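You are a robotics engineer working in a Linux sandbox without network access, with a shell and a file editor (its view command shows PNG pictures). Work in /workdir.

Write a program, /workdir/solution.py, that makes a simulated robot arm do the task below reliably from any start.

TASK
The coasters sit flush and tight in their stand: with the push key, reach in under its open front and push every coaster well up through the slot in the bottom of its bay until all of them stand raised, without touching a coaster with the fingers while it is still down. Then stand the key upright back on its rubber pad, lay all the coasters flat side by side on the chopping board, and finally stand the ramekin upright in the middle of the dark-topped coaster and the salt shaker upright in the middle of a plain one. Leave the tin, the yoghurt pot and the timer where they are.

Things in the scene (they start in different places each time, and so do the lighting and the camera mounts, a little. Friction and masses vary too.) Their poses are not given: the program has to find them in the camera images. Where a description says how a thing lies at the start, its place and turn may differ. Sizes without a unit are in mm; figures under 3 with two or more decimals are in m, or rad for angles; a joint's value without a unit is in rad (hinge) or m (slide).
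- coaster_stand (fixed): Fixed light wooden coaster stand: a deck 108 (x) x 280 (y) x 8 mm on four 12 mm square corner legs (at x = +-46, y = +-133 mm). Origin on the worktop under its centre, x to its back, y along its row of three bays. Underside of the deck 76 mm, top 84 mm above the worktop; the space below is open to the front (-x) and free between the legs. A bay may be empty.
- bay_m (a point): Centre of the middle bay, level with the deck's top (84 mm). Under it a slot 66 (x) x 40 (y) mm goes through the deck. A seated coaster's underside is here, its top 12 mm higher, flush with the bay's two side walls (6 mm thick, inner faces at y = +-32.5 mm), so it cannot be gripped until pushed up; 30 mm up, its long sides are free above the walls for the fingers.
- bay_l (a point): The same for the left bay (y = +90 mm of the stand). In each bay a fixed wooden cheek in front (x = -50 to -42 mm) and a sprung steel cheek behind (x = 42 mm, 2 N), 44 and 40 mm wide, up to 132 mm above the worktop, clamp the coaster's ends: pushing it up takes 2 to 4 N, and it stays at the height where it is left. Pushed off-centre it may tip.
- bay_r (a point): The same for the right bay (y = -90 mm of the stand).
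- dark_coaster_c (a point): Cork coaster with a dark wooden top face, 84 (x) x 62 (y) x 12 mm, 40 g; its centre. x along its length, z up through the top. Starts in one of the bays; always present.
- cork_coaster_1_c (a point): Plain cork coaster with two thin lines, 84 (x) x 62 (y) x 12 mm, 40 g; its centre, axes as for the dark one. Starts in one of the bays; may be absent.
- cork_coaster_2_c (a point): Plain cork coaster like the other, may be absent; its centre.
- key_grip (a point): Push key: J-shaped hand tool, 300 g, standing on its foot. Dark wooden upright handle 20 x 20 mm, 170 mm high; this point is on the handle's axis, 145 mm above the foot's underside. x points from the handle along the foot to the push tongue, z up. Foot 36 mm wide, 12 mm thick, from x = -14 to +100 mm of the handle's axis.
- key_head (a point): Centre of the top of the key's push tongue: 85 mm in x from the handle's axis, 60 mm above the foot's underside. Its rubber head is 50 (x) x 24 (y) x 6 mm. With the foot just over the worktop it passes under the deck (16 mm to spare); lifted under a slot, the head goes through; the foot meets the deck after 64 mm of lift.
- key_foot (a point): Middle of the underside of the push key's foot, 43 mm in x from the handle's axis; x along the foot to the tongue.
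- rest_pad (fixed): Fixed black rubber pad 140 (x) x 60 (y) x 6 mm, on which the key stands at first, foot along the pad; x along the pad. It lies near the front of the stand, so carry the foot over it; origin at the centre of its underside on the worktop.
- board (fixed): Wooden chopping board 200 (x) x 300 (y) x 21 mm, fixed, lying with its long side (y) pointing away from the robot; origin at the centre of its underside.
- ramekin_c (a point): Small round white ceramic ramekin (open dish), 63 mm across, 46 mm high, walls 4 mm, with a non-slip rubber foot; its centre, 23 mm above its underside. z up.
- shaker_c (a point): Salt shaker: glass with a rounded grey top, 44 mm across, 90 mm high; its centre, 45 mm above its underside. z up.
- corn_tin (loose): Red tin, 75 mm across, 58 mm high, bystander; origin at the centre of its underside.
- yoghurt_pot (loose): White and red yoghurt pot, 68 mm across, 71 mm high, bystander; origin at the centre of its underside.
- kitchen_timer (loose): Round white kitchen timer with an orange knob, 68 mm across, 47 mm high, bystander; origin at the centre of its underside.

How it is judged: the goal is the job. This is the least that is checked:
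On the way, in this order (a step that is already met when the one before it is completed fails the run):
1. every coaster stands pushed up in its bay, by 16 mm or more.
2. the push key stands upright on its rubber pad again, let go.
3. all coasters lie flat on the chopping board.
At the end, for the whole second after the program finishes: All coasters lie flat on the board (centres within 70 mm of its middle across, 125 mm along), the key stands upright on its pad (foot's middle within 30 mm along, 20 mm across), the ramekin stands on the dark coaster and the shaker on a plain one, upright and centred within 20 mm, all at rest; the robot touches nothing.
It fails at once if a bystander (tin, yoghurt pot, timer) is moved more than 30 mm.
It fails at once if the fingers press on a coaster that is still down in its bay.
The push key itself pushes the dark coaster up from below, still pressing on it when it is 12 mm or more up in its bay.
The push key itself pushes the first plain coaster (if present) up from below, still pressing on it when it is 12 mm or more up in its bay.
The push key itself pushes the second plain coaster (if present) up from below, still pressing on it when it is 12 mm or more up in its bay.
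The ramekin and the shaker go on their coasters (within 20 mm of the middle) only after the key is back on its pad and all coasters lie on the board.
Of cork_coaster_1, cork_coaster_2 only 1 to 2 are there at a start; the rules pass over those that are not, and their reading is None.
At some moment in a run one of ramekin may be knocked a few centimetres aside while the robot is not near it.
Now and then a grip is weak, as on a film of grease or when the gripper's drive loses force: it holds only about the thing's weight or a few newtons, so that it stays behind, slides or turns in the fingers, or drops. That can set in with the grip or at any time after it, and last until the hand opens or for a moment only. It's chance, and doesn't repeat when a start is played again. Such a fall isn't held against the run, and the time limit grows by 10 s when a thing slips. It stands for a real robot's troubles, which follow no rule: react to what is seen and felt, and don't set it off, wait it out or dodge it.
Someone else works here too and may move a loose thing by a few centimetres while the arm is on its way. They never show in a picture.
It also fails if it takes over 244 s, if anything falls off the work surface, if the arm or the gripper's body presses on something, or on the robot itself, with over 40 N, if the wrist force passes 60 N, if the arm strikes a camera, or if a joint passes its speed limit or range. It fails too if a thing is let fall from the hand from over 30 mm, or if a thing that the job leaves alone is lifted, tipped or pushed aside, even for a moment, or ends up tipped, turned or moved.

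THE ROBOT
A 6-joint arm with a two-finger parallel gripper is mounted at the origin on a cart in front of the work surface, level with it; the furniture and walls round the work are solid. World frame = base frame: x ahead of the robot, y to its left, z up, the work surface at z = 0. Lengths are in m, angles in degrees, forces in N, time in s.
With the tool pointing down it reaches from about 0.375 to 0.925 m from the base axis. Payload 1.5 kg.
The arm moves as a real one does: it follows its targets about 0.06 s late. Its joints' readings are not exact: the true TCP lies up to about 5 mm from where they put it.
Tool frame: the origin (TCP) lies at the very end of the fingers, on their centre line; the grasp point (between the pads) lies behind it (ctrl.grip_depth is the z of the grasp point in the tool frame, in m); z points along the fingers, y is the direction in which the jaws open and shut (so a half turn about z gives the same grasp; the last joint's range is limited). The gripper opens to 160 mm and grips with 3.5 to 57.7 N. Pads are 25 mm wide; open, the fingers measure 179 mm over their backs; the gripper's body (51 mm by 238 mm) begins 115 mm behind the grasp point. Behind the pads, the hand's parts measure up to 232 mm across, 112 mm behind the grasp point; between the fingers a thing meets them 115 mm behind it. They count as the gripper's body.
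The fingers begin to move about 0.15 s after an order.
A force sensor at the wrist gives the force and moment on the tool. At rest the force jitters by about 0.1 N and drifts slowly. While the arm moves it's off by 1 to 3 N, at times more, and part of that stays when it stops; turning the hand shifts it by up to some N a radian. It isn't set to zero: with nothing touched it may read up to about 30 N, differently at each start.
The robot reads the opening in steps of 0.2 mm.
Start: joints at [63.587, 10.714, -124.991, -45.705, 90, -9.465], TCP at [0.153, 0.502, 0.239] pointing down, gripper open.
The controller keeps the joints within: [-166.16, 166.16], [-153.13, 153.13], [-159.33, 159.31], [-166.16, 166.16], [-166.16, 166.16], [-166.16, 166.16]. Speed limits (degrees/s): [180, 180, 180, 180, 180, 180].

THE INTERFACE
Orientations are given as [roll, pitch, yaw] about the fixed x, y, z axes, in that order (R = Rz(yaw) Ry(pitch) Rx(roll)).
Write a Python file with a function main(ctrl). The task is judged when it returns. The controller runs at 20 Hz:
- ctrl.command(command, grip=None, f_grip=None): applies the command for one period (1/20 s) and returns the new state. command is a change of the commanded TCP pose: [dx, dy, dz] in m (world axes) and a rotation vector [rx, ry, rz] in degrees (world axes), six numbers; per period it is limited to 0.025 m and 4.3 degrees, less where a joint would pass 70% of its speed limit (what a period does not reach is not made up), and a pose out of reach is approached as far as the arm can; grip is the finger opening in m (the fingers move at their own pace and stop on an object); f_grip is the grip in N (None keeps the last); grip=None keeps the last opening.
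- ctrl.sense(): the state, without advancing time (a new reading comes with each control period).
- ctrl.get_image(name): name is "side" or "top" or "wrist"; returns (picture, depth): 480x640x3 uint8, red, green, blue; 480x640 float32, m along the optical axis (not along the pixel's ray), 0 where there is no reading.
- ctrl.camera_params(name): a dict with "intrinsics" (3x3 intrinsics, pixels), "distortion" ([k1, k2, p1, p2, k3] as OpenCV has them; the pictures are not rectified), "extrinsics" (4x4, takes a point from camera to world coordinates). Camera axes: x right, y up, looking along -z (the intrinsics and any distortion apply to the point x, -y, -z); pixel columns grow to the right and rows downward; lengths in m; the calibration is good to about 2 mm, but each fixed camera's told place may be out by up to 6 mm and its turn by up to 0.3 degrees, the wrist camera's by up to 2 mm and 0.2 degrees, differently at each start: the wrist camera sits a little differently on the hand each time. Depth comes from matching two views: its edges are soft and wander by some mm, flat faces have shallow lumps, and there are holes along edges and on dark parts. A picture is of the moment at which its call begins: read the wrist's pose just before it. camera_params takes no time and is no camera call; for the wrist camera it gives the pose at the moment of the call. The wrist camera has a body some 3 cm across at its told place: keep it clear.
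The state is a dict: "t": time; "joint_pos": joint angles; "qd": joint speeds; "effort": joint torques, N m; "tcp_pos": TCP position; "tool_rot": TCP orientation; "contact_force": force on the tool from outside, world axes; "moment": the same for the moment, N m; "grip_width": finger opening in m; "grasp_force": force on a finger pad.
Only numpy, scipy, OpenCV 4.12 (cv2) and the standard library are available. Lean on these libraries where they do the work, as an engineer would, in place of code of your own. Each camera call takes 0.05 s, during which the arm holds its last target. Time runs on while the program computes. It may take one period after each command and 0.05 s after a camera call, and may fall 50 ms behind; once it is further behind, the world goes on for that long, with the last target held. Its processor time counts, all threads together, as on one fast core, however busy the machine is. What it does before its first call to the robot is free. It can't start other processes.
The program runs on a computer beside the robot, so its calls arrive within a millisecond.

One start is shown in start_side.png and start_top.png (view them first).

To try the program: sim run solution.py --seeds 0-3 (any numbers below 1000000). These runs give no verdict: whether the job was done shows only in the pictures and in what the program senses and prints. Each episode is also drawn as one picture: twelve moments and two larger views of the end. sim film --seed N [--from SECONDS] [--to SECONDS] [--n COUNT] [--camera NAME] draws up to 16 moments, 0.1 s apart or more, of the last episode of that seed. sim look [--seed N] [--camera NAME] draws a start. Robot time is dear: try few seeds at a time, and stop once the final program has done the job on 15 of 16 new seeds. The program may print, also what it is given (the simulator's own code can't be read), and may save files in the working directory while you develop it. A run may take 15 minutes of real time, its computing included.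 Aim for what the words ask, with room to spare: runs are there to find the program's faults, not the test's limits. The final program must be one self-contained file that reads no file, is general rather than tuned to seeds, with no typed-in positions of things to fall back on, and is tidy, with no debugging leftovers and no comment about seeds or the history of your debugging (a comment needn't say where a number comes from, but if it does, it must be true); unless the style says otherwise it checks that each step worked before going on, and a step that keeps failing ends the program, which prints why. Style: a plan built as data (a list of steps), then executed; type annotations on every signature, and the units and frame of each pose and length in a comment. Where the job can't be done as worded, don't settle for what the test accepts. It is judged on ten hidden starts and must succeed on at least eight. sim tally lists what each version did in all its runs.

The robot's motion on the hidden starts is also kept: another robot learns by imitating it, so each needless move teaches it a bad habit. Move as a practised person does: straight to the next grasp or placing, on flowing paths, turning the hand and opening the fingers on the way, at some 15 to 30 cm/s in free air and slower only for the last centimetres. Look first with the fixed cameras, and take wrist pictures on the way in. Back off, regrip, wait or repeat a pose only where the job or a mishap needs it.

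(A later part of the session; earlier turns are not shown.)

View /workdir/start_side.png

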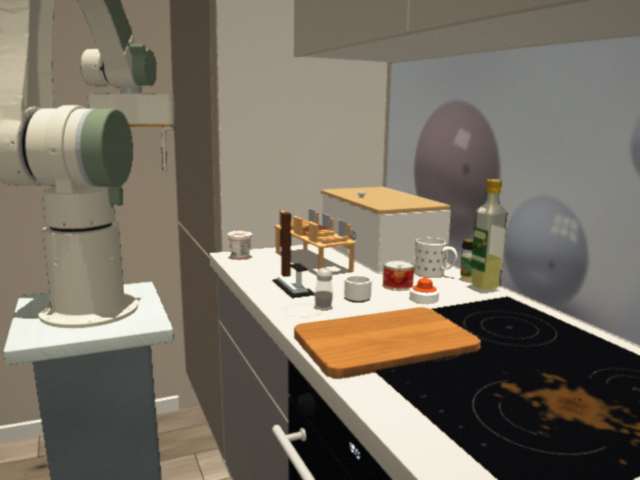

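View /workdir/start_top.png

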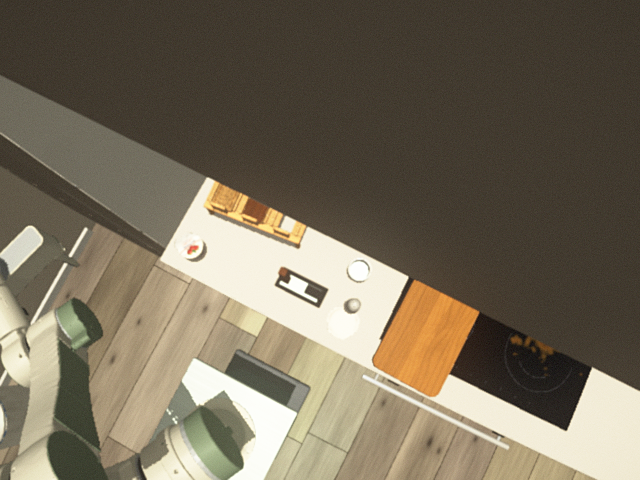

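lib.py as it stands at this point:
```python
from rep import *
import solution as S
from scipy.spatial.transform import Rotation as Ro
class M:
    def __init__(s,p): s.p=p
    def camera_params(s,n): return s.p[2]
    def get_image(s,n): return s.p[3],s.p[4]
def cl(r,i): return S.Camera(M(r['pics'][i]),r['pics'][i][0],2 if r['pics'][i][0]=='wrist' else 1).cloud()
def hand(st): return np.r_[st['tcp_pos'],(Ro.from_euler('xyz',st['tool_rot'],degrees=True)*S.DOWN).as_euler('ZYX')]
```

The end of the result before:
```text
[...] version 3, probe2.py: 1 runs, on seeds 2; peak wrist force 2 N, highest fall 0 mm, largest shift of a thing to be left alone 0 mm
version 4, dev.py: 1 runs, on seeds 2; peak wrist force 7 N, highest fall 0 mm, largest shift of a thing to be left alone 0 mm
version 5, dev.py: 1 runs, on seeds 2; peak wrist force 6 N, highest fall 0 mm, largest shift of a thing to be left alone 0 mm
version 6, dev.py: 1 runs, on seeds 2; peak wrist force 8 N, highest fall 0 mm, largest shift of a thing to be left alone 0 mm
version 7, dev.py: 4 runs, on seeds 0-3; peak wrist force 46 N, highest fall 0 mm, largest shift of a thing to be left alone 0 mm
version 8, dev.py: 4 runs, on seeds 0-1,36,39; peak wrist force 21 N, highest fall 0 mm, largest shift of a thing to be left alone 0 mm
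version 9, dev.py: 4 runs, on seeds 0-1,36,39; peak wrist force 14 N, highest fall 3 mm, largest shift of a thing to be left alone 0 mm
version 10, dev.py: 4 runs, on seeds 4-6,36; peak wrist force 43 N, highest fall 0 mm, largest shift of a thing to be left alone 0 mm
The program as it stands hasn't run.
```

```bash
cd /workdir && tail -80 last.txt; python3 rep.py 36 4 13
```

View /workdir/m.png

View /workdir/m2.png

```text
seed 4: ran (47.5 s, 0.55 s of it while the program computed)
  peaks (forces smoothed over 0.04 s; joint_speed as a share of its limit): {'wrist_N': 27.78, 'joint_speed': 0.48}
  printed:
       0.0 s  survey the stand on the way to the key
       2.3 s  push up the plain coaster from bay 3
       6.5 s  push up the plain coaster from bay 2
       8.8 s  push up the dark coaster
      11.0 s  stand the key on its pad
      14.4 s  lay the dark coaster on the board
      19.9 s  lay the plain coaster from bay 2 on the board
      26.8 s  lay the plain coaster from bay 3 on the board
      34.6 s  stand the shaker on the plain coaster from bay 2
      40.2 s  stand the ramekin on the dark coaster
      45.1 s  inspect the result
      45.8 s  done
    REC /workdir/data/r_1799221380.566.pkl
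seed 5: ran (42.43 s, 0.57 s of it while the program computed)
  peaks (forces smoothed over 0.04 s; joint_speed as a share of its limit): {'wrist_N': 15.21, 'joint_speed': 0.42}; upsets: ['ramekin knocked at 23.4 s']
  printed:
       0.0 s  survey the stand on the way to the key
       2.7 s  push up the plain coaster from bay 3
       8.1 s  mishap: the key has slipped in the fingers
      10.4 s  push up the dark coaster
      12.9 s  stand the key on its pad
      16.4 s  lay the dark coaster on the board
      21.9 s  lay the plain coaster from bay 3 on the board
      29.8 s  stand the shaker on the plain coaster from bay 3
      35.0 s  stand the ramekin on the dark coaster
      40.0 s  inspect the result
      40.8 s  done
    REC /workdir/data/r_1799221366.975.pkl
seed 6: ran (36.52 s, 0.52 s of it while the program computed)
  peaks (forces smoothed over 0.04 s; joint_speed as a share of its limit): {'wrist_N': 6.56, 'joint_speed': 0.48}; upsets: ['ramekin knocked at 7.4 s']
  printed:
       0.0 s  survey the stand on the way to the key
       2.3 s  push up the plain coaster from bay 3
       6.2 s  push up the dark coaster
       8.5 s  stand the key on its pad
      11.6 s  lay the dark coaster on the board
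      17.1 s  lay the plain coaster from bay 3 on the board
      24.1 s  stand the shaker on the plain coaster from bay 3
      28.9 s  stand the ramekin on the dark coaster
      34.1 s  inspect the result
      34.9 s  done
    REC /workdir/data/r_1799221336.456.pkl
seed 36: ran (14.04 s, 0.39 s of it while the program computed)
  peaks (forces smoothed over 0.04 s; joint_speed as a share of its limit): {'wrist_N': 43.13, 'joint_speed': 0.47}
  printed:
       0.0 s  survey the stand on the way to the key
       2.5 s  push up the dark coaster
       9.7 s  push up the plain coaster from bay 2
      10.3 s  mishap: the hand met a force of 26 N
      10.8 s  mishap: the thing met something on its way down
      11.3 s  mishap: the thing met something on its way down
      11.8 s  mishap: the thing met something on its way down
      12.2 s  mishap: the thing met something on its way down
      12.7 s  mishap: the thing met something on its way down
    stopped: could not push up the plain coaster from bay 2: the thing met something on its way down
    REC /workdir/data/r_1799221253.598.pkl
seed 4 drawn, picture: /workdir/pics/film_60_4.png
seed 5 drawn, picture: /workdir/pics/film_60_5.png
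seed 6 drawn, picture: /workdir/pics/film_60_6.png
seed 36 drawn, picture: /workdir/pics/film_60_36.png
4 run
  8.91 follow  pic4   key                      [370.4 200.5  10.8  -7.4  -0.1   0.2] d [-0.1 -0.6  1.  -0.  -0.   0. ] True 18ms
  8.91 slip    pic4   None                     None d None 1.2 20ms
  9.71 find_coaster pic5   dark coaster             [446.5 201.  116.3  -3.9   0.3  -0.2] d [-11.5   1.9  34.9   0.    0.3  -0.2] True 14ms
  9.71 find    pic5   dark coaster             [446.5 201.  116.3  -3.9   0.3  -0.2] d [-11.5   1.9  34.9   0.    0.3  -0.2] True 15ms
  9.71 follow  pic5   key                      [373.3 204.4  56.3  -3.9  -0.1   0. ] d [-0.1 -0.8  1.   0.   0.  -0.1] True 24ms
  9.71 slip    pic5   None                     None d None 1.3 25ms
 10.56 follow  pic6   key                      [372.8 203.7  26.2  -3.9   0.   -0.7] d [-0.2 -2.9  1.4  0.   0.  -0.7] True 33ms
 10.56 slip    pic6   None                     None d None 3.3 34ms
 11.11 follow  pic7   key                      [374.8 204.5  24.9  -4.1  -0.5  -0.5] d [-0.2 -2.8  1.4  0.   0.  -0.7] True 22ms
 11.11 slip    pic7   None                     None d None 3.2 22ms
 11.56 follow  pic8   key                      [374.3 205.1  24.9  -4.1  -0.5  -0.4] d [-0.2 -2.6  1.3  0.   0.  -0.6] True 33ms
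 11.56 slip    pic8   None                     None d None 3.0 34ms
 12.06 follow  pic9   key                      [373.7 205.5  24.6  -4.2  -0.6  -0.4] d [-0.2 -2.6  1.4  0.   0.  -0.6] True 29ms
 12.06 slip    pic9   None                     None d None 3.1 30ms
 12.51 follow  pic10  key                      [373.8 206.   24.5  -4.3  -0.6  -0.3] d [-0.2 -2.6  1.3  0.   0.  -0.6] True 24ms
 12.51 slip    pic10  None                     None d None 3.0 25ms
```

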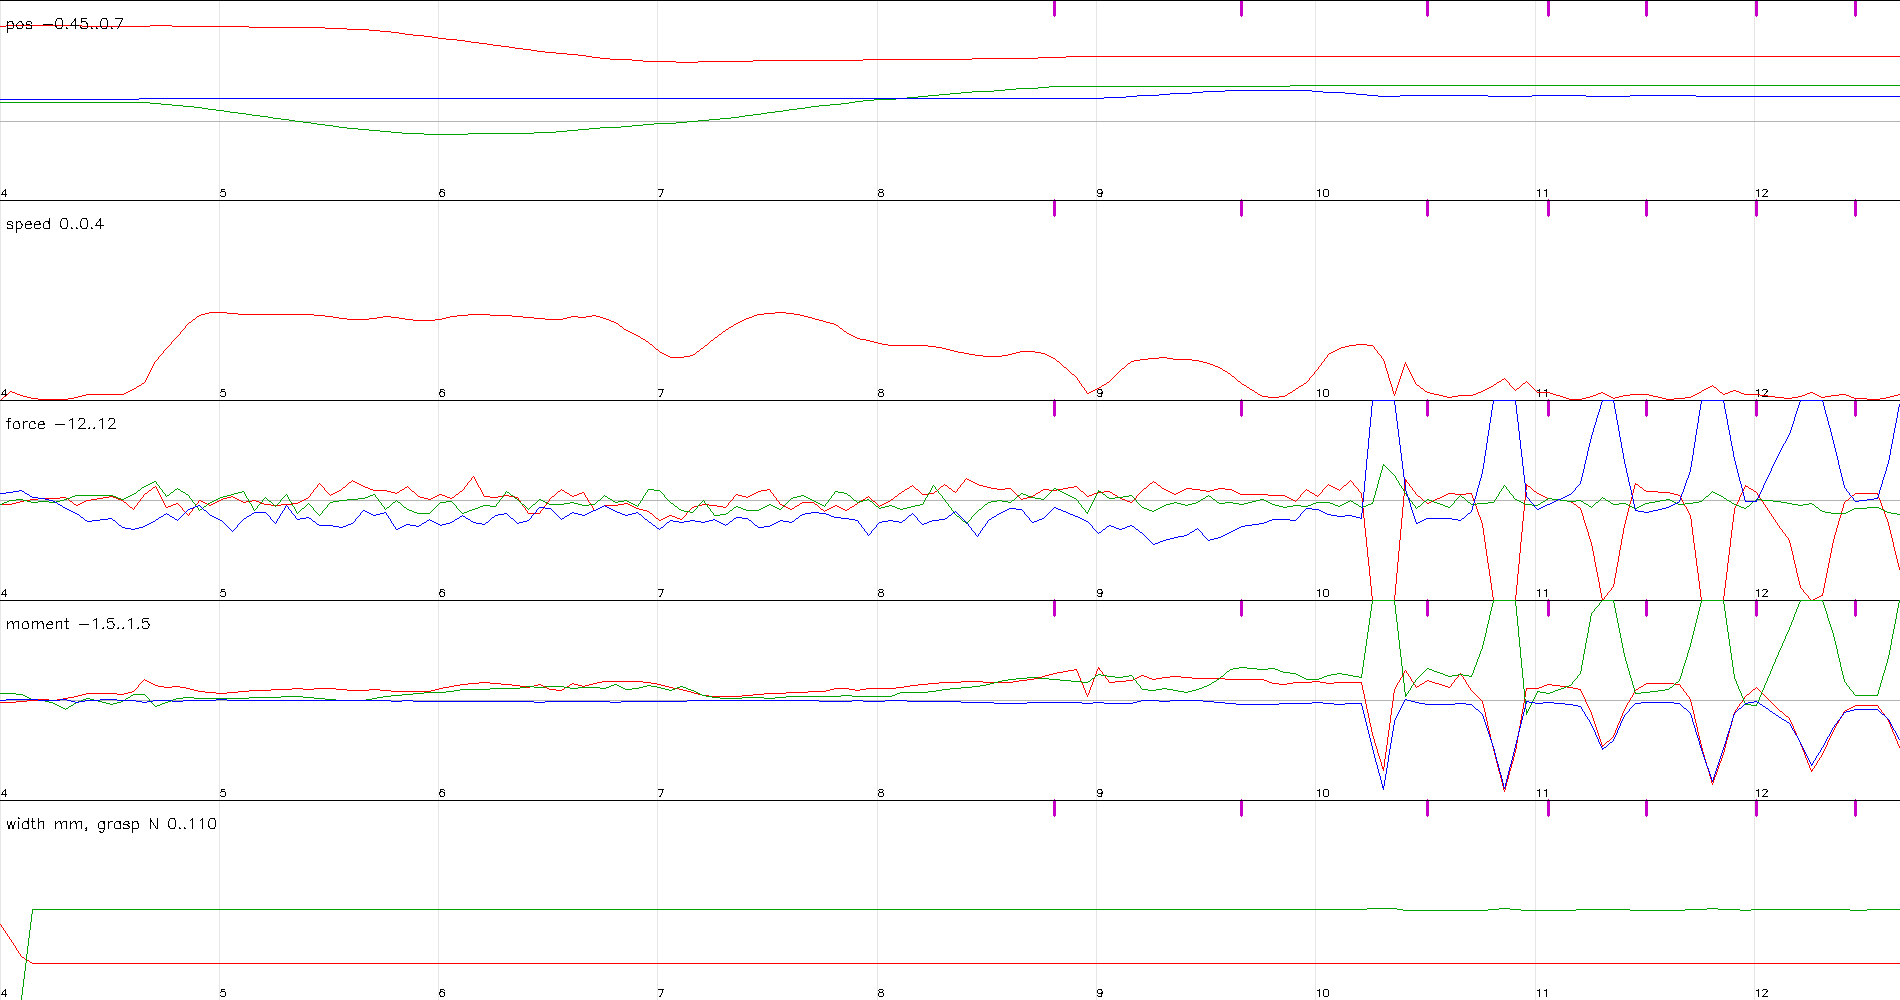

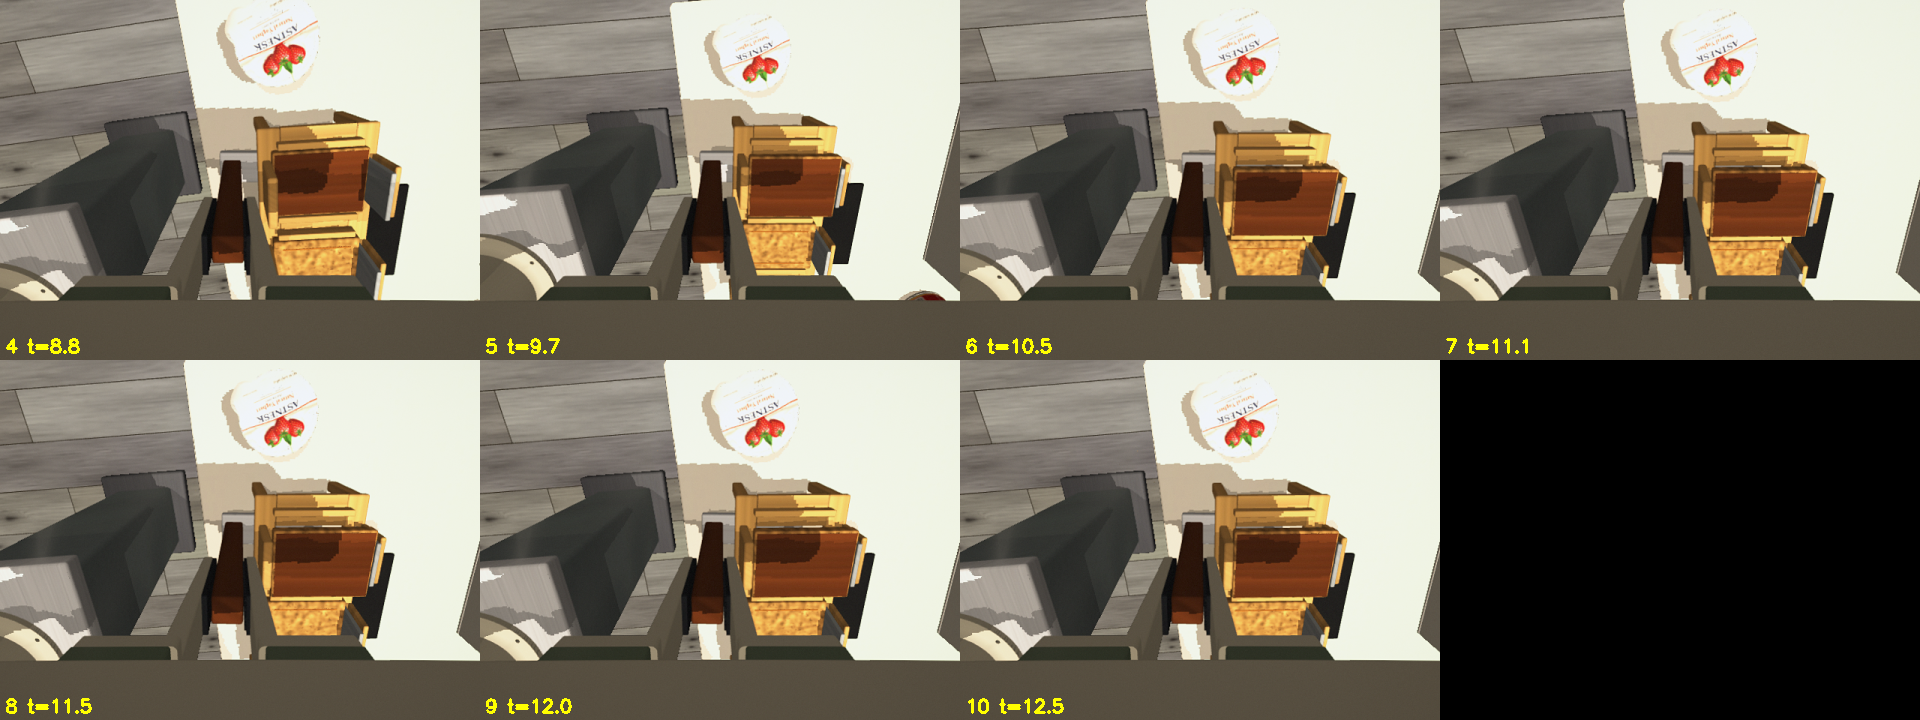

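```bash
cd /workdir && cat replay.py; cat > t1.py <<'E'
from lib import *
import sys
for seed in sys.argv[1:]:
    r=load(seed)
    sc=S.Scene([cl(r,0),cl(r,1)])
    print(seed,'fixed',f(sc.stand.pose),'final',f(r['final']['stand']))
    st=r['final']['stand']
    for t,n,pi,th,b,a,res,dt in r['ev']:
        if n=='find' and 'coaster' in (th or '') and a[2]>0.09: print('   ',t,th,f(S.compose(S.invert(st),a)))
E
python3 t1.py 36 4 5 6 0 1 39 2 3; python3 rep.py 36 0 4
```

View /workdir/m2.png

```text
"""Re-run in-hand key checks on recorded pictures."""
from lib import *
def scene_of(r):
    sc=S.Scene([cl(r,0),cl(r,1)])
    for t in (sc.stand,sc.board,sc.pad): t.pose=r['final'][t.name]
    return sc
def look(r,i,sc,held=None):
    st=r['pics'][i][1];h=hand(st);half=st['grip_width']/2;c=cl(r,i)
    x,y,z=S.to_local(h,c.points).T
    fingers=(z>-0.005)&(np.abs(y)>half-0.001)&(np.abs(y)<half+0.03);body=(z>0.1)&(np.abs(y)<.129)
    return sc.take_in(c[~((fingers|body)&(np.abs(x)<0.032))],held),h
if __name__=='__main__':
  for seed in sys.argv[1:]:
    r=load(seed);sc=scene_of(r)
    for t,n,pi,th,b,a,res,dt in r['ev']:
        if n=='follow' and th in('key','shaker','ramekin'):
            T=getattr(sc,th);T.pose=b.copy();c,h=look(r,pi,sc,T);ok=sc.follow(T,c,h);print(seed,pi,th,ok,f(T.pose-b),'was',f(a-b))
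        if n=='find' and th=='key':
            sc.key.pose=b.copy();c,h=look(r,pi,sc);print(seed,pi,'find',sc.find(sc.key,c),f(sc.key.pose-b),'was',f(a-b))
36 fixed [443.6 103.8   1.3  -4.1   0.    0. ] final [451.9 109.4  -2.5  -3.9   0.    0. ]
    9.7083 dark coaster [-11.6  91.1 118.9   0.    0.3  -0.2]
4 fixed [577.1 178.5   0.   -5.3   0.    0. ] final [577.  180.3  -3.3  -4.2   0.    0. ]
    6.5833 plain coaster from bay 3 [ -2.   91.4 118.4  -0.    0.2  -0.2]
    8.8333 plain coaster from bay 2 [ -2.9   1.  118.4  -0.7   0.1  -0.1]
    11.0833 dark coaster [ -2.8 -88.6 118.9   0.2   0.1  -0.3]
    15.8333 dark coaster [ -0.5 -89.9 119.7  -0.3   0.3  -0. ]
    22.3833 plain coaster from bay 2 [  0.9  -0.1 119.5  -0.5   0.1  -0.1]
    29.6833 plain coaster from bay 3 [  1.5  89.8 119.6  -0.8   0.1  -0. ]
5 fixed [547.8 167.5   0.8  -4.1   0.    0. ] final [549.7 169.7  -2.5  -4.1   0.    0. ]
    8.1 plain coaster from bay 3 [ -2.2  92.4 112.1  -0.6   0.2  -0.2]
    12.95 dark coaster [ -2.5 -87.7 117.5  -0.1   0.2   0.1]
    17.75 dark coaster [  0.9 -90.  118.4  -1.1   0.3   0.1]
    24.85 plain coaster from bay 3 [  0.3  89.6 113.2  -0.    0.2  -0.2]
6 fixed [557.8  72.8  -1.4  -2.5   0.    0. ] final [554.7  76.9  -1.   -3.    0.    0. ]
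    6.2667 plain coaster from bay 3 [ -2.4  91.8 118.    0.4   0.3  -0.2]
    8.5167 dark coaster [ -1.2   2.  118.2   1.5   0.3  -0.2]
    12.9667 dark coaster [  1.3   0.9 119.1   1.4   0.3   0.1]
    19.5667 plain coaster from bay 3 [  0.2  90.4 119.   -0.2   0.3  -0.1]
0 fixed [521.6 203.7   6.   -5.4   0.    0. ] final [516.7 206.5   1.6  -5.4   0.    0. ]
    8.5333 plain coaster from bay 3 [ -2.1  91.1 118.1  -0.    0.   -0.1]
    10.7833 dark coaster [ -2.4   0.4 118.3   0.    0.1  -0.1]
    13.0833 plain coaster from bay 1 [ -1.5 -89.1 117.9  -0.4   0.   -0.2]
    18.1833 plain coaster from bay 1 [  0.4 -89.5 118.9  -0.2  -0.1   0.1]
    25.3333 dark coaster [ -0.    0.8 119.6  -0.6  -0.2   0. ]
    32.7833 plain coaster from bay 3 [ -0.2  89.2 119.8  -0.2  -0.    0.4]
1 fixed [464.3  74.3   2.3   4.8   0.    0. ] final [462.6  78.8  -1.    4.3   0.    0. ]
    10.7917 dark coaster [  0.2  90.3 118.7  -0.    0.2  -0.2]
    13.0417 plain coaster from bay 2 [ -0.2   0.4 118.1   0.    0.2  -0.4]
    15.2917 plain coaster from bay 1 [  1.  -90.  118.1  -0.3   0.2  -0.4]
    22.7 plain coaster from bay 1 [  1.7 -90.  119.1   1.1   0.1  -0.4]
    28.8917 plain coaster from bay 2 [  0.8  -0.  119.3  -0.8   0.1  -0.3]
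    35.6917 dark coaster [  0.8  90.8 119.8   0.3   0.1  -0.3]
39 fixed [514.7 205.    1.6  -2.5   0.    0. ] final [511.3 207.1  -1.6  -3.6   0.    0. ]
    8.225 plain coaster from bay 3 [ -3.4  91.5 118.2   0.    0.3  -0.2]
    10.375 plain coaster from bay 2 [ -3.3   1.4 118.3  -0.    0.3  -0.2]
    12.625 dark coaster [ -2.8 -89.1 118.8  -0.    0.2  -0.2]
    17.925 dark coaster [  0.  -90.6 119.2  -0.2   0.3  -0.2]
    25.275 plain coaster from bay 2 [ -1.3  -0.3 118.9   0.8   0.4  -0.1]
    33.175 plain coaster from bay 3 [ -0.8  89.3 119.4   0.8   0.3   0. ]
2 fixed [545.1 142.6   3.7   0.1   0.    0. ] final [538.7 141.4  -2.1  -0.1   0.    0. ]
    6.325 plain coaster from bay 3 [ -1.1  91.2 116.3   0.1   0.1  -0.2]
    8.525 plain coaster from bay 2 [  1.3   1.6 116.2   1.    0.1  -0.2]
    10.725 dark coaster [  3.2 -88.1 116.7   1.1   0.1  -0.3]
    15.025 dark coaster [  3.1 -88.1 117.1   1.1   0.1  -0.3]
    21.3417 plain coaster from bay 2 [  1.9   1.3 117.1   1.4   0.1  -0.2]
    28.4417 plain coaster from bay 3 [  0.6  91.6 117.1   0.6   0.   -0.1]
3 fixed [556.3  22.9  -1.1   2.6   0.    0. ] final [555.5  30.1  -1.4   3.5   0.    0. ]
    6.8833 plain coaster from bay 3 [ -2.5  90.7 116.4  -0.7   0.3  -0.3]
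    9.0833 plain coaster from bay 2 [ -2.6   1.5 116.5  -1.4   0.2  -0.2]
    11.2833 dark coaster [ -3.1 -89.3 117.   -0.1   0.3  -0.3]
  2.45 find    pic2   key                      [551.8 111.    2.8 -87.4   0.    0. ] d [ 2.3  2.  -3.4  4.6  0.   0. ] True 51ms
  3.15 find    pic3   key                      [550.8 111.3   2.6 -88.    0.    0. ] d [-1.   0.3 -0.2 -0.6  0.   0. ] True 37ms
```

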